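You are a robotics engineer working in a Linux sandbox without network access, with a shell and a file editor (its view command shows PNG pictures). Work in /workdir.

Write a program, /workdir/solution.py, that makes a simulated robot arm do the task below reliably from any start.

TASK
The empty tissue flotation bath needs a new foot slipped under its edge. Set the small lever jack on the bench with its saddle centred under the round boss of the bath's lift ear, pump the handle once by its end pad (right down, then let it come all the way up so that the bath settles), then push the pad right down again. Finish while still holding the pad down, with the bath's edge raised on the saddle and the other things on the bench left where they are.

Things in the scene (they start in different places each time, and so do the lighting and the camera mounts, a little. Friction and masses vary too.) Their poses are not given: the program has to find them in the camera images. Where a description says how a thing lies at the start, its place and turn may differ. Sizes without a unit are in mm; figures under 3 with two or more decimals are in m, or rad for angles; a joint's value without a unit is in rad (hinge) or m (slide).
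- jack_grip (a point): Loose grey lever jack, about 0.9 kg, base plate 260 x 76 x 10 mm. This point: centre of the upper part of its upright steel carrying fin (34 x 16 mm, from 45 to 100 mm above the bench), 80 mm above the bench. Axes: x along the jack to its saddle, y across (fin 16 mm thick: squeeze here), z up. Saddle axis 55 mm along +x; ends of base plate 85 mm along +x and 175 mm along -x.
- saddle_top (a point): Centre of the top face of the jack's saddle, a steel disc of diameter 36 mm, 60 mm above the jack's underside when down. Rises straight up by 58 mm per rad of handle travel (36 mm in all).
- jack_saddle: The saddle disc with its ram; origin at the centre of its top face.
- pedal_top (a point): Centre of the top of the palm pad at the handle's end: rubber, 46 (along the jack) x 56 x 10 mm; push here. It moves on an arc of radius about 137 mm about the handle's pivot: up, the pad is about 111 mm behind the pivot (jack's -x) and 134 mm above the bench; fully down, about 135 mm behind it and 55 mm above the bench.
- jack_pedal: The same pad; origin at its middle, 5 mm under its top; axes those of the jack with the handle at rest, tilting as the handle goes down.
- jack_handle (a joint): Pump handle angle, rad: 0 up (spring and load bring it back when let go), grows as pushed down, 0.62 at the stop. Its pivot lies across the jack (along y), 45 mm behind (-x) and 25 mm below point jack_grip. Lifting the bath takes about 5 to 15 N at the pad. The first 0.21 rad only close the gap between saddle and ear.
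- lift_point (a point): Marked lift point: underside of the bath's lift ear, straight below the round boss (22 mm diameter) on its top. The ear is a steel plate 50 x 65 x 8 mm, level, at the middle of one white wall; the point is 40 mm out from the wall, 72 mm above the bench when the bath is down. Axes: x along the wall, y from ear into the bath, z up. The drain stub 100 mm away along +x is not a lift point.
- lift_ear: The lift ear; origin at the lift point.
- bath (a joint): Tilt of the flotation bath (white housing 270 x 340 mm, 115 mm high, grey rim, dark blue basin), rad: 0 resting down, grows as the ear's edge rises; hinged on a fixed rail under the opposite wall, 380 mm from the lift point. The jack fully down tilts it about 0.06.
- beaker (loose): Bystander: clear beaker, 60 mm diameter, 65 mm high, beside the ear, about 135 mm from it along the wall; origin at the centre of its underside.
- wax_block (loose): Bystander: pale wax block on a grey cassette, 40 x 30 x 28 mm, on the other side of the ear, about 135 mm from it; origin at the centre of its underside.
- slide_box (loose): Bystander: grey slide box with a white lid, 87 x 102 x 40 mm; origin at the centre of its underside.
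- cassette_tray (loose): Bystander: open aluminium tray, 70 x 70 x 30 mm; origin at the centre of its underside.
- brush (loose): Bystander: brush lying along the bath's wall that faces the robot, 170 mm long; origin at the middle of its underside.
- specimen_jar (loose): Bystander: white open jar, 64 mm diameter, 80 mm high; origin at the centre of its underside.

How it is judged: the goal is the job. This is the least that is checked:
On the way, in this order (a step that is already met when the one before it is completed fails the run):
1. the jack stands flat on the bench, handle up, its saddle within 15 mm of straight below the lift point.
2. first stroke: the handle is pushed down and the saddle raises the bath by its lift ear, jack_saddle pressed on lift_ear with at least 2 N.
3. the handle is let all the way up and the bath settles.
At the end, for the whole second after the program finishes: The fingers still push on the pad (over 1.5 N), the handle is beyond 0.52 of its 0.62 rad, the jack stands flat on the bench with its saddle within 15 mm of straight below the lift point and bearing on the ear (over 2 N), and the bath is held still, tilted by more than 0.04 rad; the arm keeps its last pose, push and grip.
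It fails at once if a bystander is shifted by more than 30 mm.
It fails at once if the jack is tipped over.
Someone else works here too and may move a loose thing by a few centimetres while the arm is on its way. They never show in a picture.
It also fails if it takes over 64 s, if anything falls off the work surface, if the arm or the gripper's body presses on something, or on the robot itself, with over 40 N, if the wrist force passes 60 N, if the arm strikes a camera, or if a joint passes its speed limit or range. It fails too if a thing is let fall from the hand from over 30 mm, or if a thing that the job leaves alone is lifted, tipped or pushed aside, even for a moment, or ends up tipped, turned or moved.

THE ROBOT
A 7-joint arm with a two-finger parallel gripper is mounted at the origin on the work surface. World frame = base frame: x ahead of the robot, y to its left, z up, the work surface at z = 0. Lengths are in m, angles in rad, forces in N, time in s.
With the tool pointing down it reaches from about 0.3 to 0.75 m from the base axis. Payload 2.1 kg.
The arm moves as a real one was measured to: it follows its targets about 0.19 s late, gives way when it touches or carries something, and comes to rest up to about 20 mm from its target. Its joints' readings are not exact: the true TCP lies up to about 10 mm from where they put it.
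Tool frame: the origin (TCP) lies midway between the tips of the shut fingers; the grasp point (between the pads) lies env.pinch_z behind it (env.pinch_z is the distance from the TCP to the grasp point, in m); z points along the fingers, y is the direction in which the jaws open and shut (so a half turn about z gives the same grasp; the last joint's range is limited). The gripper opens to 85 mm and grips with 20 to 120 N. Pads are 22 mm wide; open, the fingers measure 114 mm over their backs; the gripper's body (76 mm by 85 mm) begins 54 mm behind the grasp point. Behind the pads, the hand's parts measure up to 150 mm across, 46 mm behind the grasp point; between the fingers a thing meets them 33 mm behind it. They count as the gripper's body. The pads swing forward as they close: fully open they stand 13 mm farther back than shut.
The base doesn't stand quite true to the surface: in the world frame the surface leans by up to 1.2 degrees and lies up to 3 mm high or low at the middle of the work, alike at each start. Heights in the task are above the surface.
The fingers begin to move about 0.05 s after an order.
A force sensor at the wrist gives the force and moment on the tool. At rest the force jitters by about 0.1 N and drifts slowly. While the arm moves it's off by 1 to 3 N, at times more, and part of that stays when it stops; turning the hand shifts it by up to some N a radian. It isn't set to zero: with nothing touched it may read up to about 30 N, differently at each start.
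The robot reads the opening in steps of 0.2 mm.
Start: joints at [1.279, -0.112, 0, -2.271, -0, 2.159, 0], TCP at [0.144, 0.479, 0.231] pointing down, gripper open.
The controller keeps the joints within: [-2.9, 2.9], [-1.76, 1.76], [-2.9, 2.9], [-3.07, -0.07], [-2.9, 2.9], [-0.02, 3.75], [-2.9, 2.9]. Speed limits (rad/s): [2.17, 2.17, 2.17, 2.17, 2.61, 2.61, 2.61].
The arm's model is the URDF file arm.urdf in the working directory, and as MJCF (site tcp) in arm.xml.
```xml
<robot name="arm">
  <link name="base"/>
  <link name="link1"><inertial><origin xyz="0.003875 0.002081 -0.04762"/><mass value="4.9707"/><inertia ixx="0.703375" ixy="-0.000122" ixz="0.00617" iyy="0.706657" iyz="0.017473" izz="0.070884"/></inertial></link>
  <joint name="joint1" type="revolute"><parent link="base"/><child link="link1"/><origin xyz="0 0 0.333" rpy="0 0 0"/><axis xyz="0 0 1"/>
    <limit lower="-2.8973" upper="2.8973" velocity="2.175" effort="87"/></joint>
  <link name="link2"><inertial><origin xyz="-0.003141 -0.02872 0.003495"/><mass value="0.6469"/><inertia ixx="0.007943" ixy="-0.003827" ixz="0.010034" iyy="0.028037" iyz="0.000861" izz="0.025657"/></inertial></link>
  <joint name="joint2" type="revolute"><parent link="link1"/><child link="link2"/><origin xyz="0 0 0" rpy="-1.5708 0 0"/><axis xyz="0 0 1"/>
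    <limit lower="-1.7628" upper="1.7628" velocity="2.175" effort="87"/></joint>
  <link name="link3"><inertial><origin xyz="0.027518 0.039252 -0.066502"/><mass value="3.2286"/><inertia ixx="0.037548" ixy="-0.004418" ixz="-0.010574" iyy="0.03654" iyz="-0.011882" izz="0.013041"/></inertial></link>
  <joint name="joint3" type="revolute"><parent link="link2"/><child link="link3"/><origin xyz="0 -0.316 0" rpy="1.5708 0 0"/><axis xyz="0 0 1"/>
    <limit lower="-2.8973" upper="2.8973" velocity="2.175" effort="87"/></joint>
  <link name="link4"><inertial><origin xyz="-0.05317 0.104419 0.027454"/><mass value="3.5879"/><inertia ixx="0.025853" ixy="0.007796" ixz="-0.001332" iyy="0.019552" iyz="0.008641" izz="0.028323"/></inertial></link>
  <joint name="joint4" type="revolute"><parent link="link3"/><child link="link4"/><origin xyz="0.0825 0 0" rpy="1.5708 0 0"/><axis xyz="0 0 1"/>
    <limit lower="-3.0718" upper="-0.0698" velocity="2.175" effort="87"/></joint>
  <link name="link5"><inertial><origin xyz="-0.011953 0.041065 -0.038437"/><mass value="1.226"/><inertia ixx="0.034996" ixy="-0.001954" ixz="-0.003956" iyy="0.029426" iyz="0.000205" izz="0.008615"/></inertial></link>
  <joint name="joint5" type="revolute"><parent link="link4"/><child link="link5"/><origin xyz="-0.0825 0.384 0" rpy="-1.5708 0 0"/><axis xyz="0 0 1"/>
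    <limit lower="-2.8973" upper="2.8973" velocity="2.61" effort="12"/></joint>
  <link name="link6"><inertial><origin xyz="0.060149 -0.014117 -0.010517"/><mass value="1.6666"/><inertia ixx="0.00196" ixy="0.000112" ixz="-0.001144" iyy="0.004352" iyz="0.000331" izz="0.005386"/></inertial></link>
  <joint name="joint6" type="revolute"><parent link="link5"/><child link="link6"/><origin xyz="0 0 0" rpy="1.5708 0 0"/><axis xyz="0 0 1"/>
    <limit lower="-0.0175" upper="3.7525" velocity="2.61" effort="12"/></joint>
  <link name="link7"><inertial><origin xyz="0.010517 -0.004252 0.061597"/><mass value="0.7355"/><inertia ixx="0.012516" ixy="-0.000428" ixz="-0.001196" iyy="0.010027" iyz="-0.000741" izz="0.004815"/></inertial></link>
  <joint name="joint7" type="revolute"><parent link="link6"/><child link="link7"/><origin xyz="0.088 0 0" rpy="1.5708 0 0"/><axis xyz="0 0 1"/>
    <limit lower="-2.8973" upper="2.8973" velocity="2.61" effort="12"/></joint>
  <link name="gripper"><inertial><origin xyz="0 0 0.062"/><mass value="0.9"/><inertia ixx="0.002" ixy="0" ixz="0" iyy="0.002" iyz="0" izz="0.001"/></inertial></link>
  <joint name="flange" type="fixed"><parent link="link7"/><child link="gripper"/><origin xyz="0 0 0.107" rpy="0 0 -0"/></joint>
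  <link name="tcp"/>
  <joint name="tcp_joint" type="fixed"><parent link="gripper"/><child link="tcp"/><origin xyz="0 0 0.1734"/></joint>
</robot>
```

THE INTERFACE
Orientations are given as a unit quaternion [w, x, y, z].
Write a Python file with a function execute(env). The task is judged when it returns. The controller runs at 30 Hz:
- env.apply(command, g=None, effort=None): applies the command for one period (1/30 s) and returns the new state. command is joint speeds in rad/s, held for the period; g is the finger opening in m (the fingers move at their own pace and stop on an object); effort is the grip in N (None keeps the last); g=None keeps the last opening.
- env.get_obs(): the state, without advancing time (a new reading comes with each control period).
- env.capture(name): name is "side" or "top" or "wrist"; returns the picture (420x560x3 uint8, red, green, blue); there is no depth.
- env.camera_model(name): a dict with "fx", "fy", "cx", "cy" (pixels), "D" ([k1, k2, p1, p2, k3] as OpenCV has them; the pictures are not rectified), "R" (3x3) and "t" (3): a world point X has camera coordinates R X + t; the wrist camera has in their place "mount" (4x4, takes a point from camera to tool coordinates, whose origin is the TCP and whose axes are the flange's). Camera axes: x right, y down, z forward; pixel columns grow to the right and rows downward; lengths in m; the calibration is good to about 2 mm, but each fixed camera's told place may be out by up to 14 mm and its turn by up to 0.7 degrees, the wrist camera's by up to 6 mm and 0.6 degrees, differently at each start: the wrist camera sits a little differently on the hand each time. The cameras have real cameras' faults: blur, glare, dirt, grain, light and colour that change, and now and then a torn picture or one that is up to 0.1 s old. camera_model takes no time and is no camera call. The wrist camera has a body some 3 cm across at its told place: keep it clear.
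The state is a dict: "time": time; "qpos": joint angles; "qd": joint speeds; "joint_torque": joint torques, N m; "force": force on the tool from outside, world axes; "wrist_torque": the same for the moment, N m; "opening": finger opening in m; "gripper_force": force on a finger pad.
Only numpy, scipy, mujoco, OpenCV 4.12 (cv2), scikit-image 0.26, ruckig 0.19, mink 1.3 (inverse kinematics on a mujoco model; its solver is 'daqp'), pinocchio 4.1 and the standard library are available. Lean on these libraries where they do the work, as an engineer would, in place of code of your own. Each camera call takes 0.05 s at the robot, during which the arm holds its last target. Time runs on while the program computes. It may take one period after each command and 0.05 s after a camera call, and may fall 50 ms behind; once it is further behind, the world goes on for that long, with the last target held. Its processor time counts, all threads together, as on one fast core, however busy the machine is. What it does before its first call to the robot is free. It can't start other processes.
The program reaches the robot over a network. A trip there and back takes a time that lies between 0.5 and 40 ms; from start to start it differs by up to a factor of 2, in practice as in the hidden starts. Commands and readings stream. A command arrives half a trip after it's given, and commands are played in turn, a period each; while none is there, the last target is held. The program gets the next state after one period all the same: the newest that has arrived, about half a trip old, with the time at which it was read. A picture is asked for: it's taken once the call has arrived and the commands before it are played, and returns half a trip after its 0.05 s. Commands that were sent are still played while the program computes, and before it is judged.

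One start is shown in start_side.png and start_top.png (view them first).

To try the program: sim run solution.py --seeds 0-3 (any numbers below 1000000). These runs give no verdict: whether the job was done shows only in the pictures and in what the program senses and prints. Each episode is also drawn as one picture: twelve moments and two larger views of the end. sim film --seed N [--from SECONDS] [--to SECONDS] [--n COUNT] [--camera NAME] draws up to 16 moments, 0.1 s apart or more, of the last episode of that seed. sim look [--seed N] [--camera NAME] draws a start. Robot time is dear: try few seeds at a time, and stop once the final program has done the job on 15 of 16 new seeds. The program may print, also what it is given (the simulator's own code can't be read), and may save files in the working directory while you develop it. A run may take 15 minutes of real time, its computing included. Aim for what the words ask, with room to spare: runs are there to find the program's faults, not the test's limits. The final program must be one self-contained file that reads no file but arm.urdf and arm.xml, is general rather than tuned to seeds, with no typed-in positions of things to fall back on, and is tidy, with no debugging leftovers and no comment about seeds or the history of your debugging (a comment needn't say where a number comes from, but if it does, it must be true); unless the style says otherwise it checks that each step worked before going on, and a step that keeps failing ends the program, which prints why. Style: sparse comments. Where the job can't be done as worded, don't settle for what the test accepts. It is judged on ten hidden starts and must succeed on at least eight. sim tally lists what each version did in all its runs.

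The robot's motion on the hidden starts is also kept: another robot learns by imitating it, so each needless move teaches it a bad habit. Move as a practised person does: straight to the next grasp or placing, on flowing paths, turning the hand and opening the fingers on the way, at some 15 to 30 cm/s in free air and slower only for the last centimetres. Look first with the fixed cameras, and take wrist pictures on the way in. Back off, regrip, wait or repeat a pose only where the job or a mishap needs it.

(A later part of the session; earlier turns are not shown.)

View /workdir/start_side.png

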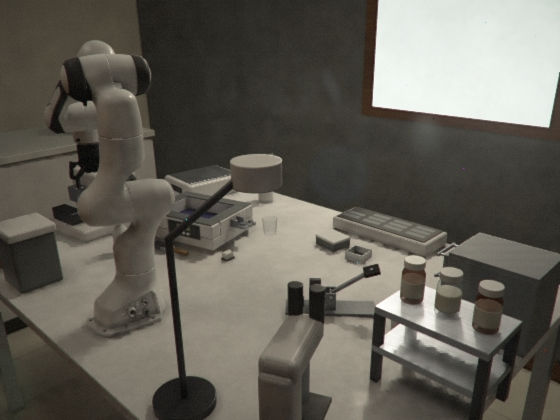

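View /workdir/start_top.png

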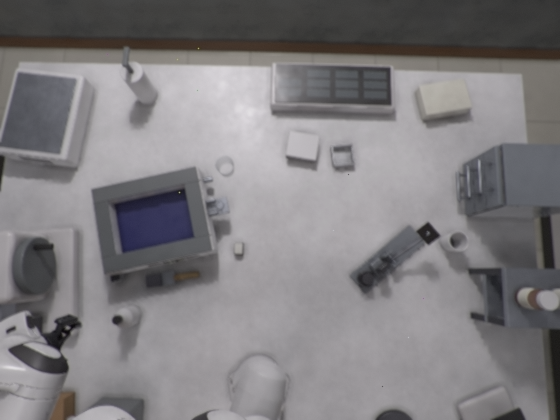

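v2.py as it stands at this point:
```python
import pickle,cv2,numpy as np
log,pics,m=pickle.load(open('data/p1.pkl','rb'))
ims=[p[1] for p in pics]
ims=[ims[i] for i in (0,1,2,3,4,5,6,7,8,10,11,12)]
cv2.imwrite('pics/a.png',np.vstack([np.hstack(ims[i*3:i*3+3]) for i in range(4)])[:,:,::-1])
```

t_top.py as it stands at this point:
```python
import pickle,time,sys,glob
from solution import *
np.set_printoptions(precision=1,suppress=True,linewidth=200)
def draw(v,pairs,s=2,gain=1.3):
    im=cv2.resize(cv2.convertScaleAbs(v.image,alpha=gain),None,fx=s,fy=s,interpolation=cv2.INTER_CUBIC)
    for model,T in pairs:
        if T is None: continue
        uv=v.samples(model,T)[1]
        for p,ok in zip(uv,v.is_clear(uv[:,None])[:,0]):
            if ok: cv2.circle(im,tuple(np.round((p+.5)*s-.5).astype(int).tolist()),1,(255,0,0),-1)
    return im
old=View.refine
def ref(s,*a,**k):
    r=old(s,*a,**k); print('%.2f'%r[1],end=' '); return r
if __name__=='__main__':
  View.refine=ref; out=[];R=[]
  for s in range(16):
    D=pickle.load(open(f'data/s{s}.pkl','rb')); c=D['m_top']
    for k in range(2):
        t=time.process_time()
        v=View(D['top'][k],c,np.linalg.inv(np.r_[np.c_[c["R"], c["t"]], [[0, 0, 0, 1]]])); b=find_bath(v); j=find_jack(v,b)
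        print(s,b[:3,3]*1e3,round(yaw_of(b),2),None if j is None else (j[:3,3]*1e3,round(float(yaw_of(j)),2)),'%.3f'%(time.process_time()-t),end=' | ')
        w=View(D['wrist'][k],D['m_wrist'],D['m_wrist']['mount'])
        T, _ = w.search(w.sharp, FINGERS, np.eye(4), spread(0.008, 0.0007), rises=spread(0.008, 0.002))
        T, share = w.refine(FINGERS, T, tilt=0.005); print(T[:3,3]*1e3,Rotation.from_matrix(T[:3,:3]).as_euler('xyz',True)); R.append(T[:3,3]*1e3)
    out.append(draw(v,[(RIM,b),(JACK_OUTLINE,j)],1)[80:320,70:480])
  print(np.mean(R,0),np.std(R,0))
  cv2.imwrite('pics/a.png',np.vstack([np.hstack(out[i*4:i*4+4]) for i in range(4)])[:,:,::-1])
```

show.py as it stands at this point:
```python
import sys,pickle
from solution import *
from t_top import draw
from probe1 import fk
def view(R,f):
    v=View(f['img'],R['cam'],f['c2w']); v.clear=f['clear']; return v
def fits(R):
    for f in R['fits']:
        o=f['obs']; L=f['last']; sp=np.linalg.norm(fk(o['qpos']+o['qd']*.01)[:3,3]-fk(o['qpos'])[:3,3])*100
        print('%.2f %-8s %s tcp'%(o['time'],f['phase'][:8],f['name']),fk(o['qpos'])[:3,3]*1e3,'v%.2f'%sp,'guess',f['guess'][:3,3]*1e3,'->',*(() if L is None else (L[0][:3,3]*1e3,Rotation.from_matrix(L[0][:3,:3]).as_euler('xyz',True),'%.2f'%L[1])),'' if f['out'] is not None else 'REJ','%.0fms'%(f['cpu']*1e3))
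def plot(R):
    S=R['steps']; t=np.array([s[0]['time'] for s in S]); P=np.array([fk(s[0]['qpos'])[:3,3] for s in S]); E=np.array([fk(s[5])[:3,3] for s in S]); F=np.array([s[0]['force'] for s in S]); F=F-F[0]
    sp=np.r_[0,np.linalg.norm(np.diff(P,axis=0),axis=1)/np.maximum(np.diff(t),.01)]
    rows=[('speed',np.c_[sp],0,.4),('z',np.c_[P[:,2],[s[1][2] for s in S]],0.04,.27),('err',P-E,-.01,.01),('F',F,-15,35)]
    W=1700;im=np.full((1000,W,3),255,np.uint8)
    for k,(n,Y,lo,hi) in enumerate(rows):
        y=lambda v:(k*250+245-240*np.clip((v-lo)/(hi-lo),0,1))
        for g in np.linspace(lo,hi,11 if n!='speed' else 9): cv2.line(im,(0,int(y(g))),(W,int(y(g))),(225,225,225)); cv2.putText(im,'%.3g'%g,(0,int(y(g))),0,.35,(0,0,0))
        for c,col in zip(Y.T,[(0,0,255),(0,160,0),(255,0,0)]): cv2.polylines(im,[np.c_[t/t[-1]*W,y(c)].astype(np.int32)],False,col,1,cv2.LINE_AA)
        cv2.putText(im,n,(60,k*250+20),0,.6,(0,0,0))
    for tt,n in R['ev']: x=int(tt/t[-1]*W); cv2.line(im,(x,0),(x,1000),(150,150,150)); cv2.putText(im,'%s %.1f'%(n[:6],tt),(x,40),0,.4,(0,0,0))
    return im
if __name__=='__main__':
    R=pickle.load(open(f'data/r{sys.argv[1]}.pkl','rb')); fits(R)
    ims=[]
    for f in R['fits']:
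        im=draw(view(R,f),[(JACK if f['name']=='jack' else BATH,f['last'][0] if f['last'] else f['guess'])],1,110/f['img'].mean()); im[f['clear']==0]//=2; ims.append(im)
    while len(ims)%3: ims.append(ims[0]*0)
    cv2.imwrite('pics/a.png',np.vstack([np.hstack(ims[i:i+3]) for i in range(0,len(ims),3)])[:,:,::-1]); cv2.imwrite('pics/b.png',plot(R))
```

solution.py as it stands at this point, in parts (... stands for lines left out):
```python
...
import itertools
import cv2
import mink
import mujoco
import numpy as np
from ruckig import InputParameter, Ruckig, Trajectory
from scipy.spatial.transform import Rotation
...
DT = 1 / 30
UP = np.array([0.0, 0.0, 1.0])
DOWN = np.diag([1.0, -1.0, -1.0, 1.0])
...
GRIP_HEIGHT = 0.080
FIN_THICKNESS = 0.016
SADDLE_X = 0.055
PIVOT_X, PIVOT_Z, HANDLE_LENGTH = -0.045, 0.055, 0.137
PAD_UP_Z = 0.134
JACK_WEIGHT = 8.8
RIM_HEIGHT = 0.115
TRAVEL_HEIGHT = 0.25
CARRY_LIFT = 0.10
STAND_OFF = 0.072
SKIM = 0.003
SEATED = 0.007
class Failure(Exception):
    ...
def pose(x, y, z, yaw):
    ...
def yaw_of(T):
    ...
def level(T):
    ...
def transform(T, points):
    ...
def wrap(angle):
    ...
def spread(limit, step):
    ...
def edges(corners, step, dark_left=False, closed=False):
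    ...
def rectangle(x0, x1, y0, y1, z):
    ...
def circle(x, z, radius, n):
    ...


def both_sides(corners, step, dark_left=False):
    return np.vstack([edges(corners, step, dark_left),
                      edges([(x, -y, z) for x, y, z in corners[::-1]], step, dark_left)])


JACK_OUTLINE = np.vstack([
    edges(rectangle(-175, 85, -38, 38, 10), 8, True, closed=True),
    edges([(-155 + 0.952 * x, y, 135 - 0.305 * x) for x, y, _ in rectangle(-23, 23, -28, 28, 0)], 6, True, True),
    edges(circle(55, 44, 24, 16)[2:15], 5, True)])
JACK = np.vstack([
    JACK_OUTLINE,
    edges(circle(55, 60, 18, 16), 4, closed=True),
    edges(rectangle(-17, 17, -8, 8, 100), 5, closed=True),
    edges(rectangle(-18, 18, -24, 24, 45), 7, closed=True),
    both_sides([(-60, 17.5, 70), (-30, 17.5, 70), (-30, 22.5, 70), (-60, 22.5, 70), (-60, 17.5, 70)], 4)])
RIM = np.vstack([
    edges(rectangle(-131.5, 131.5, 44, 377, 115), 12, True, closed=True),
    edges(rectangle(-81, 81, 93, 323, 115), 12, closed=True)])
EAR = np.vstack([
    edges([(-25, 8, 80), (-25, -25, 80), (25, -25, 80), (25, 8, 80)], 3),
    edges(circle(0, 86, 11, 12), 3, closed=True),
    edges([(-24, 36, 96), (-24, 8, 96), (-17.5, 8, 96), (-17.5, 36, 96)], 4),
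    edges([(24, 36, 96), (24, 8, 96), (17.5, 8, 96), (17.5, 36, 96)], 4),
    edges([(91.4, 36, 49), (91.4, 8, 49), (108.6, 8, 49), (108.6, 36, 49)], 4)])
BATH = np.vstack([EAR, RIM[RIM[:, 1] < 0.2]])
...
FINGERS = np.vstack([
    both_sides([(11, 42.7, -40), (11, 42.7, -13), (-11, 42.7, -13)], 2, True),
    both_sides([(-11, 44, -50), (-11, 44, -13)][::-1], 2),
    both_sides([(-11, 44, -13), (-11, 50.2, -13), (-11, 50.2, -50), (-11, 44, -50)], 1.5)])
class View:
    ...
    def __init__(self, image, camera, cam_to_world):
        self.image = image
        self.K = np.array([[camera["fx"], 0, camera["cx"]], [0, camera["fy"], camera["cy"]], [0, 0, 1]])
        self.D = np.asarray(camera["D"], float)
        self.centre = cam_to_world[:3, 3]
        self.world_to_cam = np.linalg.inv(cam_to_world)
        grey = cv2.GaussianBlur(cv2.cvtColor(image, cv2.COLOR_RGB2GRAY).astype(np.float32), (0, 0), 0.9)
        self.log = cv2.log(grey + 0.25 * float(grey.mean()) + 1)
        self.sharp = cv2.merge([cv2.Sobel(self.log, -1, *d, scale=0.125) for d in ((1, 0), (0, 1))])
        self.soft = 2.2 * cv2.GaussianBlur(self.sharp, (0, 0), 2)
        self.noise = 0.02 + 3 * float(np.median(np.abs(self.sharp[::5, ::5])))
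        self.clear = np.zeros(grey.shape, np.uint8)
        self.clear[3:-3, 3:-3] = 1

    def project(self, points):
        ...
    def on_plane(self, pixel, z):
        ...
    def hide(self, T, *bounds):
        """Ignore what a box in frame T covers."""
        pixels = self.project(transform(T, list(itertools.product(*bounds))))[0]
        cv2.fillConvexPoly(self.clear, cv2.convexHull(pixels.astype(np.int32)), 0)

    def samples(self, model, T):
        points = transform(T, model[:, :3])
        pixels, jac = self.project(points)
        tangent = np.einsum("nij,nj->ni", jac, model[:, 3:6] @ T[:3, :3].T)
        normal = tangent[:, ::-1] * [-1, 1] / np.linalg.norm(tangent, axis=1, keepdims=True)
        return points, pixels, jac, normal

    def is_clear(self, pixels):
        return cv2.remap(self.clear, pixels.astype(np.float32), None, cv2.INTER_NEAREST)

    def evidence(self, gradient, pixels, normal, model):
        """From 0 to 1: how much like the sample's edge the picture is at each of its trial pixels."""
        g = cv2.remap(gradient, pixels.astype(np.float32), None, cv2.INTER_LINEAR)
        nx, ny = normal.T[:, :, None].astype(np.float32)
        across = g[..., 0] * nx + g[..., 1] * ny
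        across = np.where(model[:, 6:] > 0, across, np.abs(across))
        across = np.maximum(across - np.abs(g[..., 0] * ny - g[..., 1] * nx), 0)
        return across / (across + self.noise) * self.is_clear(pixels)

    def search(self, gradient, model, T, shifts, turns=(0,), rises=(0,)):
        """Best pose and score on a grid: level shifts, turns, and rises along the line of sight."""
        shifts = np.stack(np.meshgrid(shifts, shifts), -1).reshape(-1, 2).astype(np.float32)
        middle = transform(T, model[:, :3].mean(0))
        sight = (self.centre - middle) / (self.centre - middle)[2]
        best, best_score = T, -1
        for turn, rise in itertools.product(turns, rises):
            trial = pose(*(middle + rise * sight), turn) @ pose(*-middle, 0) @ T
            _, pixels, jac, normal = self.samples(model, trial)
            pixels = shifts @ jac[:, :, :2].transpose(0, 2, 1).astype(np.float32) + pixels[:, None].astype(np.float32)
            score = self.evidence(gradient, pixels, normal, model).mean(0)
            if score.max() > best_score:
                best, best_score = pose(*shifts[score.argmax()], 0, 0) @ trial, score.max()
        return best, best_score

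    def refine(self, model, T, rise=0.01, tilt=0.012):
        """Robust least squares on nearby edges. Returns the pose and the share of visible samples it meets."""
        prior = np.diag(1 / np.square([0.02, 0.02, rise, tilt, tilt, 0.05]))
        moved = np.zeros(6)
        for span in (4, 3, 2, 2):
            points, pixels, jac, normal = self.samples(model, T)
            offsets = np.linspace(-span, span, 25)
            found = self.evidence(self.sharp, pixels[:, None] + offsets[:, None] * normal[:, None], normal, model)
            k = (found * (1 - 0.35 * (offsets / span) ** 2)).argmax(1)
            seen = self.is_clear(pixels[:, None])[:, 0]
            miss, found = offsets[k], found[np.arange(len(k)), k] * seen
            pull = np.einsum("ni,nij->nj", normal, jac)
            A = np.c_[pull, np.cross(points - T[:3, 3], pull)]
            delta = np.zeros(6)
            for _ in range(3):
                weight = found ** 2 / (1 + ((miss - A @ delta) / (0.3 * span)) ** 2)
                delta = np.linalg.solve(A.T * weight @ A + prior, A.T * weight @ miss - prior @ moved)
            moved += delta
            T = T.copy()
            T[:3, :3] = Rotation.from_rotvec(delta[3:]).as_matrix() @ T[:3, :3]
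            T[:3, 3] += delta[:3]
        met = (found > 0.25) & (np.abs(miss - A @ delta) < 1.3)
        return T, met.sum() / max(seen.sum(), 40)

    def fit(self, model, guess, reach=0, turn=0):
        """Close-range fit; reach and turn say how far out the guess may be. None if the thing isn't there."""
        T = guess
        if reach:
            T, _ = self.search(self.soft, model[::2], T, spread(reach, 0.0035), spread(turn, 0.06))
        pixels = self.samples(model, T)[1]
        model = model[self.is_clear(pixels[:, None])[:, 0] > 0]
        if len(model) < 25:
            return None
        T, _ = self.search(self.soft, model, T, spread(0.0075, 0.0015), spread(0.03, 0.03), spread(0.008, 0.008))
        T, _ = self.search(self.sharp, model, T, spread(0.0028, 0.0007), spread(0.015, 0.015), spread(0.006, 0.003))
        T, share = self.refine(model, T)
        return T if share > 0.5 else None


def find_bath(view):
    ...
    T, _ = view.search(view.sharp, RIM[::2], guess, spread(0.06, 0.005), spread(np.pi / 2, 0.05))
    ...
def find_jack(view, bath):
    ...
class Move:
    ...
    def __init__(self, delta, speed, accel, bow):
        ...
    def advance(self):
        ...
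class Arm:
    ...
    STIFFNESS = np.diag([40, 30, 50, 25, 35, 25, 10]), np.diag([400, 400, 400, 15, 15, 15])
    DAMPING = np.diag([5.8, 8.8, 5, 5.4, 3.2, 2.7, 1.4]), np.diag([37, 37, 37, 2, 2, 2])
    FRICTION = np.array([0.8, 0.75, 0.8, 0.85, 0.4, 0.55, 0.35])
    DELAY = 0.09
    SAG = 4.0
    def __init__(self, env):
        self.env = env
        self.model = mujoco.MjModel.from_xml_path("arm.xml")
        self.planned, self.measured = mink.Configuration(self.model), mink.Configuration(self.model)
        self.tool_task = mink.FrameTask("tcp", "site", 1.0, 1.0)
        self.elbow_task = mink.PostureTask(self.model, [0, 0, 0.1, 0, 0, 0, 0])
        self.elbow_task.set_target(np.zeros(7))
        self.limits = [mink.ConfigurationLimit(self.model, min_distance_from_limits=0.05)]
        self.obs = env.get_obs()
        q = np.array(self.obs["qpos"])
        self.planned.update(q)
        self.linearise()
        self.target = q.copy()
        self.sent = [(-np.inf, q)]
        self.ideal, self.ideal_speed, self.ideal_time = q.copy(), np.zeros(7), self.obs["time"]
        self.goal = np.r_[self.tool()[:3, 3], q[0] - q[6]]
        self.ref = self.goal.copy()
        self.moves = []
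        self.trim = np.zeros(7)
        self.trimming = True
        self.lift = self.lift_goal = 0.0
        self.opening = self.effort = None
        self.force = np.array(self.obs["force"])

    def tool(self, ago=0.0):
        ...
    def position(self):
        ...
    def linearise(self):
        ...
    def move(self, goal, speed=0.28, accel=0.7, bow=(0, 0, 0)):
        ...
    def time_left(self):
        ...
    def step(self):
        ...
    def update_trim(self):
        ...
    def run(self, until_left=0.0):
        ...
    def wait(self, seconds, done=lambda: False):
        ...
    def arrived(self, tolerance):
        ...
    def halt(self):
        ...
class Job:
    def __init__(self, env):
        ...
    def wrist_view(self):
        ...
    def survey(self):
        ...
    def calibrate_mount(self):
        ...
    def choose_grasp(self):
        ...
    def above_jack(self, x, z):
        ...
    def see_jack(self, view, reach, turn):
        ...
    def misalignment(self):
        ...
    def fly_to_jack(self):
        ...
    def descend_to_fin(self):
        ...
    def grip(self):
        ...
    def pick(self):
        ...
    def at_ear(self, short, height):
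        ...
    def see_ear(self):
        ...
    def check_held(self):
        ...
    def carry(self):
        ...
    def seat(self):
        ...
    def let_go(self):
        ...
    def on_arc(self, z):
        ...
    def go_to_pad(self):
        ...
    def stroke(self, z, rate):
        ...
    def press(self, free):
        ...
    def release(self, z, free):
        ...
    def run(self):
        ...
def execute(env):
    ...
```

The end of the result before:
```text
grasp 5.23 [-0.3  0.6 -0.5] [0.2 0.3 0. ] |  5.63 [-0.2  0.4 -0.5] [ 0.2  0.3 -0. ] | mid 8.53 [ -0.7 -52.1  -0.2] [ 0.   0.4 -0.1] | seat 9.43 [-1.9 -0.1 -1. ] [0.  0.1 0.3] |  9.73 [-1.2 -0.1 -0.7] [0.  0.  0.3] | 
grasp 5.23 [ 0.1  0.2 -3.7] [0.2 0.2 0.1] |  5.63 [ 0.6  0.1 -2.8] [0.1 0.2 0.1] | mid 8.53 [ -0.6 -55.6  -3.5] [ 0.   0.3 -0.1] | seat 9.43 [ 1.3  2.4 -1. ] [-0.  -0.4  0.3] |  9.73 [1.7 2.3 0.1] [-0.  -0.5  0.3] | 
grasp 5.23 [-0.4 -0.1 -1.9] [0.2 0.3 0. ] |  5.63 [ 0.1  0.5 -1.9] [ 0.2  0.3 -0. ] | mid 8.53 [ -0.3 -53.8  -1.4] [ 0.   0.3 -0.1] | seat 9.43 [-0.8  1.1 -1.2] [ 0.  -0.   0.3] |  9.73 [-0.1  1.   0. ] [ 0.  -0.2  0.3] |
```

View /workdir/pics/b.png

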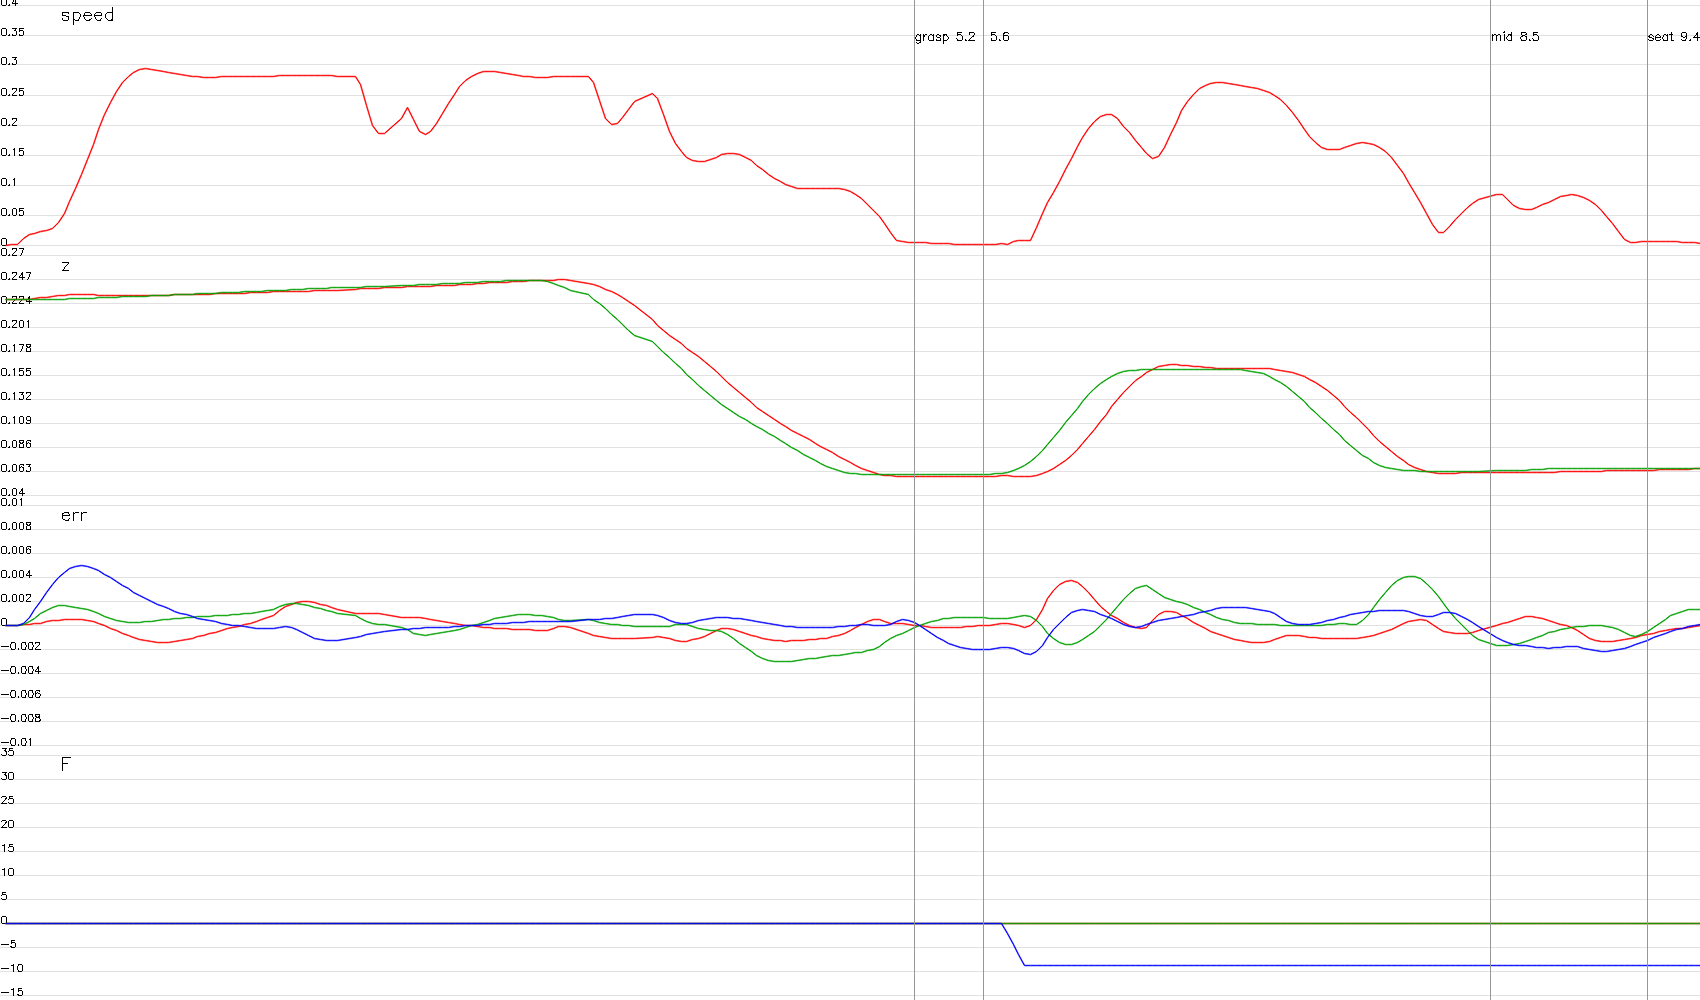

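```bash
cd /workdir; cat > t3.py <<'E'
from show import *
R=pickle.load(open('data/r12.pkl','rb'))
F=R['fits']
f=F[10]; v=view(R,f); T=f['guess']
ims=[draw(v,[(JACK,T)],4,2)[750:1680,700:1400]]
f=F[11]; v=view(R,f); ims.append(draw(v,[(JACK,T)],4,2)[650:1580,700:1400])
cv2.imwrite('pics/a.png',np.hstack(ims)[:,:,::-1])
E
python t3.py
```

View /workdir/pics/a.png

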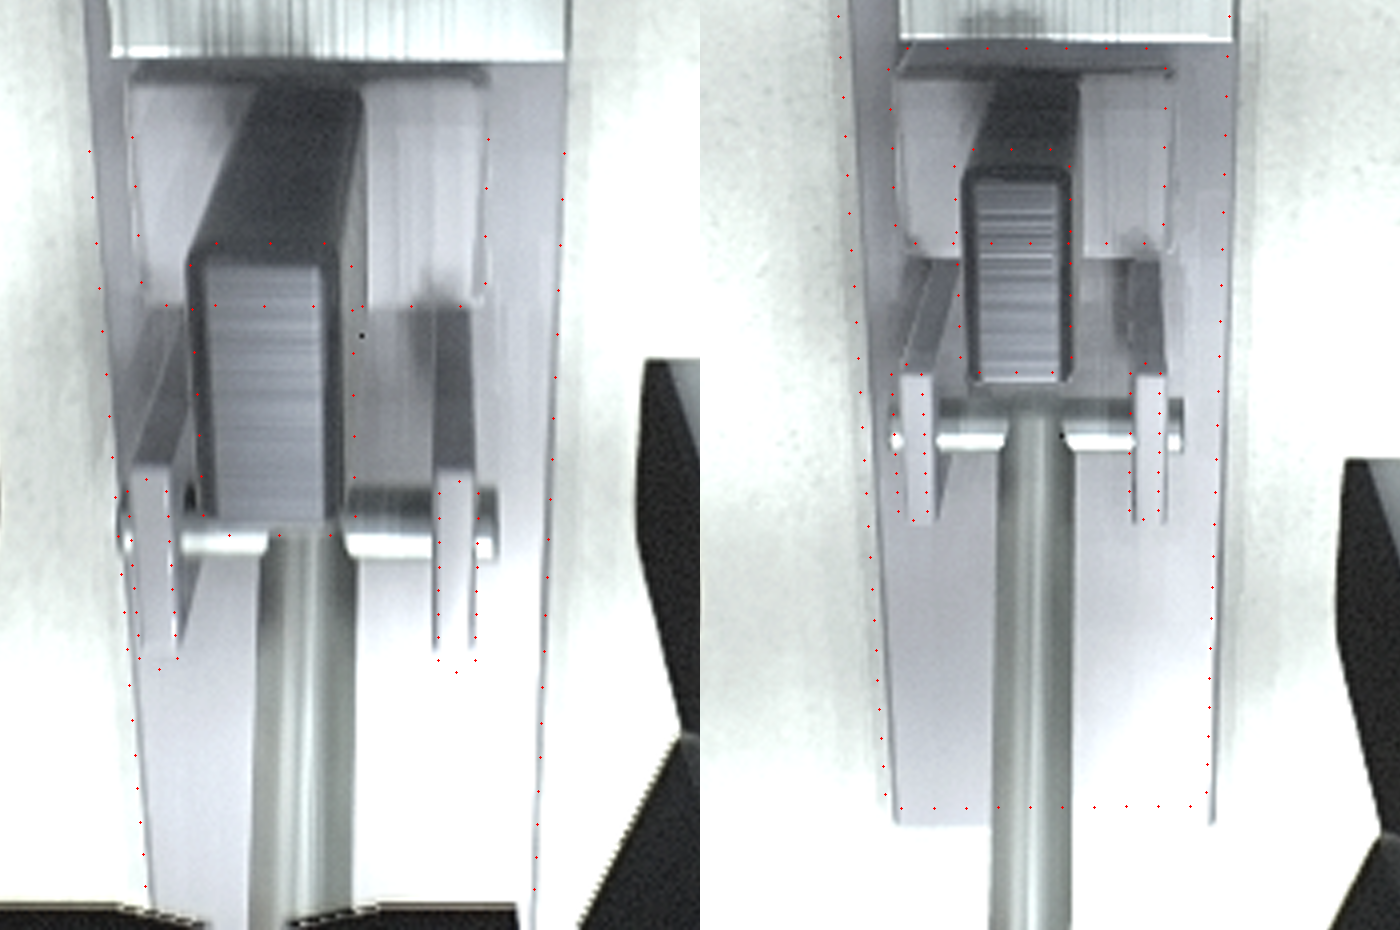

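```bash
cd /workdir; cat > d3.py <<'E'
from show import *
import itertools
log,pics,m=pickle.load(open('data/p1.pkl','rb'))
V=[View(pics[i][1],m,fk(pics[i][0]['qpos'])@m['mount']) for i in (6,7,8,10,11,12)]
KN=np.vstack([edges(rectangle(-175,85,-38,38,10),4,closed=True),edges(circle(55,60,18,16),2,closed=True),JACK_OUTLINE[84:]])
Ts=[]
for v in V:
    T,s=v.search(v.sharp,KN,pose(.44,-.298,0,1.03),spread(.012,.0007),spread(.015,.005),spread(.004,.002)); T,q=v.refine(KN,T); Ts.append(T); print(T[:3,3]*1e3,q)
def sc(mo):
    t=0
    for v,T in zip(V,Ts):
        _,uv,_,n=v.samples(mo,T); t+=v.evidence(v.sharp,uv[:,None],n,mo).mean()
    return t
def best(n,f,*rs):
    r=sorted([(round(float(sc(f(*a))),2),tuple(map(float,a))) for a in itertools.product(*rs)])[::-1]; print(n,r[:7])
A=np.arange
best('cheek sides',lambda z,a,b:np.vstack([both_sides([(-52,y,z),(-36,y,z)],3) for y in (a,b)]),A(60,74,1),A(16,20,.5),A(21,26,.5))
best('cheek front',lambda z,x:both_sides([(x,18.5,z),(x,22,z)],1),A(62,73,1),A(-35,-24,.5))
best('cheek rear',lambda z,x:both_sides([(x,18.5,z),(x,22,z)],1),A(62,73,1),A(-65,-54,.5))
best('axle f',lambda x:both_sides([(x,8,55),(x,16,55)],1),A(-44,-35,.5))
best('axle r',lambda x:both_sides([(x,8,55),(x,16,55)],1),A(-55,-45,.5))
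best('block f',lambda z,x:both_sides([(x,10,z),(x,22,z)],1),A(43,48,1),A(15,25,.5))
best('block r',lambda z,x:both_sides([(x,10,z),(x,22,z)],1),A(43,48,1),A(-25,-15,.5))
best('block s',lambda z,y:both_sides([(-14,y,z),(14,y,z)],2),A(43,48,1),A(21,28,.5))
best('fin f',lambda x:edges([(x,-5,100),(x,5,100)],1),A(12,20,.5))
best('fin r',lambda x:edges([(x,-5,100),(x,5,100)],1),A(-20,-12,.5))
best('fin s',lambda z,y:both_sides([(-13,y,z),(13,y,z)],2),[98,100],A(5,10,.5))
best('rod',lambda z,y:both_sides([(-55,y,62),(-120,y,z)],2),A(100,112,2),A(4,9,.5))
def pad(t,px,pz): 
    c,s=np.cos(t),np.sin(t); return edges([(px+a*c,b,pz-a*s) for a,b,_ in rectangle(-23,23,-28,28,0)],4,True,True)
best('pad',pad,A(.25,.4,.03),A(-160,-152,1),A(130,138,1))
E
python d3.py
```

```text
[ 442.7 -301.3   -0.3] 0.9586206896551724
[ 443.7 -297.8    0. ] 0.93359375
[ 444.9 -294.7    0.3] 0.9224137931034483
[ 436.2 -297.2   -4.4] 0.9299363057324841
[ 435.4 -299.    -0.2] 0.8137931034482758
[ 435.  -303.1   -0. ] 0.8308457711442786
cheek sides [(3.59, (67.0, 17.5, 22.5)), (3.57, (68.0, 17.5, 22.5)), (3.57, (68.0, 17.5, 22.0)), (3.56, (69.0, 17.5, 22.0)), (3.53, (66.0, 17.5, 22.5)), (3.52, (67.0, 17.5, 22.0)), (3.49, (69.0, 17.5, 22.5))]
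cheek front [(4.03, (69.0, -29.0)), (3.96, (70.0, -29.0)), (3.93, (69.0, -29.5)), (3.84, (68.0, -29.5)), (3.83, (68.0, -29.0)), (3.72, (70.0, -28.5)), (3.6, (71.0, -28.5))]
cheek rear [(1.38, (71.0, -57.5)), (1.36, (70.0, -58.0)), (1.35, (70.0, -57.5)), (1.34, (71.0, -57.0)), (1.22, (69.0, -58.5)), (1.14, (69.0, -59.0)), (1.12, (72.0, -57.0))]
axle f [(3.86, (-41.0,)), (3.78, (-40.5,)), (3.51, (-40.0,)), (3.48, (-41.5,)), (2.73, (-39.5,)), (2.7, (-43.5,)), (2.65, (-44.0,))]
axle r [(3.68, (-45.5,)), (3.64, (-46.0,)), (3.39, (-46.5,)), (2.71, (-47.0,)), (2.25, (-48.0,)), (2.2, (-48.5,)), (2.13, (-47.5,))]
block f [(2.23, (46.0, 17.5)), (2.23, (45.0, 17.5)), (2.18, (46.0, 18.0)), (2.17, (47.0, 17.5)), (2.16, (47.0, 17.0)), (2.15, (45.0, 18.0)), (2.13, (47.0, 16.5))]
block r [(3.26, (47.0, -16.5)), (3.19, (46.0, -17.0)), (3.16, (47.0, -17.0)), (3.09, (46.0, -16.5)), (3.0, (47.0, -16.0)), (3.0, (46.0, -17.5)), (2.99, (45.0, -17.0))]
block s [(2.5, (47.0, 25.0)), (2.41, (46.0, 25.0)), (2.33, (43.0, 25.5)), (2.27, (44.0, 25.0)), (2.26, (45.0, 25.0)), (2.22, (47.0, 24.0)), (2.2, (46.0, 23.5))]
fin f [(2.79, (14.5,)), (2.78, (15.0,)), (2.61, (16.0,)), (2.45, (16.5,)), (2.43, (14.0,)), (2.24, (15.5,)), (2.19, (17.5,))]
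fin r [(2.76, (-16.5,)), (2.53, (-14.5,)), (2.46, (-17.5,)), (2.44, (-15.0,)), (2.43, (-16.0,)), (2.32, (-15.5,)), (2.22, (-18.0,))]
fin s [(4.46, (98.0, 8.0)), (4.33, (98.0, 7.5)), (4.28, (100.0, 7.5)), (4.13, (100.0, 6.0)), (4.12, (100.0, 8.0)), (3.81, (98.0, 6.0)), (3.7, (98.0, 8.5))]
rod [(3.39, (110.0, 7.0)), (3.29, (110.0, 6.5)), (3.28, (108.0, 7.0)), (3.17, (108.0, 6.5)), (3.12, (106.0, 7.0)), (3.06, (106.0, 6.5)), (2.97, (104.0, 7.0))]
pad [(2.76, (0.28, -155.0, 135.0)), (2.75, (0.31000000000000005, -155.0, 135.0)), (2.74, (0.3400000000000001, -155.0, 134.0)), (2.73, (0.3400000000000001, -155.0, 135.0)), (2.73, (0.28, -154.0, 136.0)), (2.72, (0.3700000000000001, -155.0, 134.0)), (2.72, (0.31000000000000005, -154.0, 136.0))]
```

```bash
cd /workdir; python - <<'E'
s=open('solution.py').read()
a=s.index('JACK_OUTLINE = '); b=s.index('RIM = np')
s=s[:a]+'''# Base plate, pad and ram collar.
JACK_OUTLINE = np.vstack([
    both_sides([(-175, -38, 10), (85, -38, 10)], 10, True),
    edges([(85, -38, 10), (85, 38, 10)], 5, True),
    edges([(-175, 38, 10), (-175, -38, 10)], 4, True),
    edges([(-155 + 0.952 * x, y, 135 - 0.305 * x) for x, y, _ in rectangle(-23, 23, -28, 28, 0)], 6, True, True),
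    edges(circle(55, 44, 24, 16)[2:15], 5, True)])
# With saddle, fin, the block under it, the pivot's cheeks and axle, and the handle.
JACK = np.vstack([
    JACK_OUTLINE,
    edges(circle(55, 60, 18, 16), 4, closed=True),
    both_sides([(-14, 7.7, 99), (14, 7.7, 99)], 6),
    both_sides([(15, 0, 100), (15, 6, 100)], 1.5),
    both_sides([(-16.5, 0, 100), (-16.5, 6, 100)], 1.5),
    both_sides([(17.5, 10, 46), (17.5, 23, 46)], 2.5),
    both_sides([(-17, 10, 46), (-17, 23, 46)], 2.5),
    both_sides([(-15, 25, 46), (15, 25, 46)], 8),
    both_sides([(-57, 17.5, 69), (-31, 17.5, 69)], 7),
    both_sides([(-57, 22.5, 69), (-31, 22.5, 69)], 7),
    both_sides([(-29, 18, 69), (-29, 22, 69)], 1),
    both_sides([(-40.7, 8, 55), (-40.7, 16, 55)], 2),
    both_sides([(-60, 6.8, 66), (-120, 6.8, 109)], 10)])
'''+s[b:]
s=s.replace("""        self.sharp = cv2.merge([cv2.Sobel(self.log, -1, *d, scale=0.125) for d in ((1, 0), (0, 1))])
        self.soft = 2.2 * cv2.GaussianBlur(self.sharp, (0, 0), 2)
        self.noise = 0.02 + 3 * float(np.median(np.abs(self.sharp[::5, ::5])))
""","""        self.sharp = [cv2.Sobel(self.log, -1, *d, scale=0.125) for d in ((1, 0), (0, 1))]
        self.soft = [2.6 * cv2.GaussianBlur(g, (0, 0), 2.4) for g in self.sharp]
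        self.noise = 0.02 + 3 * float(np.median(np.abs([g[::5, ::5] for g in self.sharp])))
""")
s=s.replace("""        cv2.fillConvexPoly(self.clear, cv2.convexHull(pixels.astype(np.int32)), 0)
""","""        for layer in self.clear, *self.sharp, *self.soft:
            cv2.fillConvexPoly(layer, cv2.convexHull(pixels.astype(np.int32)), 0)
""")
a=s.index('    def is_clear'); b=s.index('    def search')
s=s[:a]+'''    def visible(self, model, T):
        pixels = self.project(transform(T, model[:, :3]))[0]
        return cv2.remap(self.clear, pixels[:, None].astype(np.float32), None, cv2.INTER_NEAREST)[:, 0] > 0

    def evidence(self, gradient, u, v, normal, model):
        """From 0 to 1: how much like the sample's edge the picture is at each of its trial pixels."""
        gx, gy = (cv2.remap(g, u, v, cv2.INTER_LINEAR) for g in gradient)
        nx, ny = normal.T[:, :, None].astype(np.float32)
        across = gx * nx + gy * ny
        either_way = model[:, 6] == 0
        across[either_way] = np.abs(across[either_way])
        across = np.maximum(across - np.abs(gx * ny - gy * nx), 0)
        return across / (across + self.noise)

'''+s[b:]
s=s.replace("""        shifts = np.stack(np.meshgrid(shifts, shifts), -1).reshape(-1, 2).astype(np.float32)
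""","""        shifts = np.array([(x, y, 1) for x in shifts for y in shifts], np.float32)
""").replace("""            pixels = shifts @ jac[:, :, :2].transpose(0, 2, 1).astype(np.float32) + pixels[:, None].astype(np.float32)
            score = self.evidence(gradient, pixels, normal, model).mean(0)
""","""            u, v = (np.c_[jac[:, i, :2], pixels[:, i]].astype(np.float32) @ shifts.T for i in (0, 1))
            score = self.evidence(gradient, u, v, normal, model).mean(0)
""").replace("pose(*shifts[score.argmax()], 0, 0)","pose(*shifts[score.argmax(), :2], 0, 0)")
s=s.replace("""            found = self.evidence(self.sharp, pixels[:, None] + offsets[:, None] * normal[:, None], normal, model)
""","""            u, v = ((pixels[:, i, None] + offsets * normal[:, i, None]).astype(np.float32) for i in (0, 1))
            found = self.evidence(self.sharp, u, v, normal, model)
""").replace("""            seen = self.is_clear(pixels[:, None])[:, 0]
            miss, found = offsets[k], found[np.arange(len(k)), k] * seen
""","""            miss, found = offsets[k], found[np.arange(len(k)), k]
""").replace("return T, met.sum() / max(seen.sum(), 40)","return T, met.sum() / max(len(model), 40)").replace("share of visible samples it meets","share of samples it meets")
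s=s.replace("""        if reach:
            T, _ = self.search(self.soft, model[::2], T, spread(reach, 0.0035), spread(turn, 0.06))
        pixels = self.samples(model, T)[1]
        model = model[self.is_clear(pixels[:, None])[:, 0] > 0]
""","""        if reach:
            outline = model[model[:, 6] > 0][::2] if turn else model
            T, _ = self.search(self.soft, outline, T, spread(reach, 0.004), spread(turn, 0.07))
        model = model[self.visible(model, T)]
""")
s=s.replace("""        self.target = q.copy()
""","""        self.target = q + self.joints_per_newton * self.SAG
""")
open('solution.py','w').write(s)
s=open('t_top.py').read().replace("v.is_clear(uv[:,None])[:,0]","v.visible(model,T)"); open('t_top.py','w').write(s)
s=open('show.py').read().replace("v.clear=f['clear']; return v","v.clear=f['clear']\n    for g in v.sharp+v.soft: g*=v.clear\n    return v"); open('show.py','w').write(s)
E
cat > refit.py <<'E'
from show import *
import time
r0=View.refine
def r(v,*a,**k): v.last=r0(v,*a,**k); return v.last
View.refine=r
if __name__=='__main__':
  for s in sys.argv[1:]:
    R=pickle.load(open(f'data/r{s}.pkl','rb'))
    for f in R['fits']:
        t=time.process_time(); v=view(R,f); v.last=None; f['out']=v.fit(JACK if f['name']=='jack' else BATH,f['guess'],f['reach'],f['turn']); f['last']=v.last; f['cpu']=time.process_time()-t
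    fits(R)
E
export OMP_NUM_THREADS=1 OPENBLAS_NUM_THREADS=1; python refit.py 12 | head -22;  python t_top.py | cut -c1-110 | awk 'NR%2'
```

```text
2.67 fly_to_j bath tcp [344.4 114.7 238.5] v0.21 guess [479.6  72.   -5.1] -> [484.7  63.9  -0.5] [-0.5 -0.5  1.4] 0.70  51ms
2.92 fly_to_j bath tcp [357.6  78.3 239.6] v0.14 guess [479.6  72.   -5.1] -> [484.9  60.9  -3.6] [ 0.6 -0.9  1.6] 0.73  38ms
3.17 fly_to_j bath tcp [368.7  47.  240.7] v0.15 guess [479.6  72.   -5.1] -> [485.8  57.7  -8.4] [-0.4 -1.1  1.5] 0.77  41ms
4.38 descend_ jack tcp [ 427.9 -189.9  244.3] v0.23 guess [ 446.1 -287.8   -2.1] -> [ 446.  -294.7    5.2] [ 0.8 -0.2 58.2] 0.76  71ms
4.86 descend_ jack tcp [ 440.3 -248.   216. ] v0.20 guess [ 445.4 -292.8   11. ] -> [ 443.7 -296.2    0.8] [ 0.4 -0.  58.5] 0.76  79ms
5.32 descend_ jack tcp [ 444.1 -286.9  175.7] v0.15 guess [ 443.5 -296.2    2.1] -> [ 442.2 -298.8   -4.1] [-0.3  0.6 58.8] 0.83  70ms
6.97 grip     jack tcp [ 441.6 -298.4   55.2] v0.00 guess [ 441.6 -298.2   -3.4] -> [ 444.  -295.8   -4.6] [-0.2  0.6 59.4] 0.77  28ms
10.35 seat     bath tcp [491.8 -46.   58.2] v0.11 guess [485.8  59.3  -7.5] -> [476.2  61.4  -5.5] [0.  0.  0.7] 0.72  20ms
10.96 seat     bath tcp [486.3  -5.1  57. ] v0.07 guess [476.2  61.4  -5.5] -> [478.6  60.2  -2.6] [-0.2 -0.4  3. ] 0.83  25ms
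12.97 let_go   bath tcp [479.9   1.4 106.9] v0.23 guess [478.5  60.3  -2.7] -> [479.8  59.   -3.3] [-0.6 -0.4  2.6] 0.90  23ms
12.97 let_go   jack tcp [479.9   1.4 106.9] v0.23 guess [474.7   4.9  -3.2] -> [475.1   4.4  -3.5] [-0.7  0.1 91.5] 0.86  29ms
13.34 descend_ jack tcp [477.4   2.1 159.6] v0.02 guess [474.8  10.6  -3.5] -> [476.6  20.3  -3.9] [-0.5  1.  91.3] 0.55  67ms
13.83 descend_ jack tcp [472.4  11.5 134.3] v0.11 guess [476.6  19.5  -2.1] -> [476.    4.8  -0.8] [-0.9  0.2 91.4] 0.61  63ms
15.50 grip     jack tcp [476.6  16.4  68.9] v0.01 guess [475.6  16.3  12.1] -> [473.9  15.9  15.3] [ 0.8  0.6 91.2] 0.44 REJ 17ms
15.57 seat     bath tcp [476.7  16.5  69. ] v0.00 guess [479.7  59.   -3.2] -> [479.6  60.   -2.4] [-0.5 -0.2  2.4] 0.90  31ms
16.15 seat     bath tcp [480.5   6.8  69.8] v0.05 guess [479.6  60.   -2.4] -> [480.   59.6  -2.7] [-0.6 -0.6  2.5] 0.90  34ms
18.10 let_go   bath tcp [487.8   4.8 111.5] v0.23 guess [480.   59.6  -2.7] -> [479.6  59.   -0.5] [-0.3 -0.2  1.6] 0.87  32ms
18.10 let_go   jack tcp [487.8   4.8 111.5] v0.23 guess [480.5   4.3   0.8] -> [482.1  -8.5  -2.4] [-0.4  0.1 91.5] 0.85  28ms
18.48 descend_ jack tcp [484.3   6.2 159.9] v0.02 guess [481.4  13.2  -0.7] -> [482.8  23.7   0.9] [-0.3 -0.3 91.6] 0.52  73ms
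20.18 grip     jack tcp [483.2  16.1  59.2] v0.00 guess [482.8  15.9   0.5] -> [475.4  16.4 -11.4] [ 0.1 -0.1 92. ] 0.47 REJ 29ms
20.26 seat     bath tcp [483.2  16.1  59.2] v0.00 guess [479.6  59.   -0.5] -> [479.6  60.4  -2.7] [-0.2 -0.5  2.3] 0.93  30ms
20.81 seat     bath tcp [484.5  11.6  59.6] v0.04 guess [479.6  60.4  -2.7] -> [479.6  60.6  -2.1] [-0.2 -0.3  2.7] 0.85  31ms
0.83 0.98 0 [439.6 108.7  -5. ] -0.27 (array([ 579.2, -257.2,    0. ]), -0.41) 0.231 | 0.86 [ 3.4  3.9 -1.5] [
0.83 0.81 1 [514.6 157.   -2.1] 0.2 (array([ 438.6, -220. ,    0.6]), 0.92) 0.236 | 0.91 [ 3.6 -2.  -2.6] [-0.
0.88 0.86 2 [602.8  72.5   3.8] 0.08 (array([ 420.6, -273.6,    0.5]), 2.14) 0.164 | 0.80 [ 5.2 -0.8  0.8] [0.
0.79 0.91 3 [562.9   0.3   0.4] 0.15 (array([ 492.1, -391.8,    0.7]), -2.74) 0.142 | 0.84 [ 0.2 -0.3 -3.3] [-
0.89 0.92 4 [473.3  39.2  -7.6] -0.52 (array([ 437.1, -393. ,   -0. ]), -2.74) 0.148 | 0.89 [-0.3 -0.2  4.1] [
0.90 0.94 5 [524.   87.6  -3.2] 0.11 (array([ 488.6, -364.9,   -0.5]), -2.07) 0.167 | 0.89 [-3.4 -1.7  2.3] [-
0.97 0.94 6 [480.8  27.   -5.9] 0.19 (array([ 499.7, -450.5,    0.5]), -1.76) 0.164 | 0.89 [ 0.6 -1.9 -4.7] [ 
0.84 0.89 7 [514.2  38.4  -1.3] -0.38 (array([ 431.8, -235.3,    0.4]), 2.71) 0.175 | 0.87 [ 0.4  1.6 -1.4] [-
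0.90 0.97 8 [488.2  86.4  -6.8] 0.01 (array([ 454.5, -338.8,    0.3]), -1.73) 0.206 | 0.71 [ 1.4  1.9 -1.8] [-
0.79 0.95 9 [537.4 112.   -1.8] 0.29 (array([ 532.8, -288.8,   -0.1]), -0.09) 0.184 | 0.80 [ 0.8 -2.5 -2. ] [0
0.84 0.96 10 [565.3  57.1  -8.2] -0.12 (array([ 433.8, -304.6,   -0.2]), -1.94) 0.189 | 0.92 [4.4 3.6 1.6] [-0
0.87 0.88 11 [410.1 -16.6  -6.9] -0.08 (array([ 445.4, -297.1,    0.3]), 0.82) 0.224 | 0.92 [ 5.6 -1.9  0.9] [
0.87 0.90 12 [479.6  72.   -5.1] -0.01 (array([ 439.7, -275.2,    0.4]), 0.99) 0.216 | 0.89 [-1.3  0.4 -4.8] [
0.79 0.90 13 [612.1 131.    4.9] 0.24 (array([ 538.9, -311.2,    0.5]), -2.47) 0.244 | 0.89 [ 0.6 -3.1 -3. ] [
0.87 0.93 14 [519.7  27.1  -3.9] 0.35 (array([ 569.2, -239.9,    0.5]), -0.23) 0.242 | 0.83 [ 3.5 -1.4 -1.5] [
0.76 0.95 15 [495.3 133.2  -0.7] -0.25 (array([ 461.4, -406.3,    0.3]), -2.09) 0.223 | 0.89 [-0.2  5.3 -4.7] 
[ 1.5  0.1 -1.3] [2.4 2.4 2.6]
```

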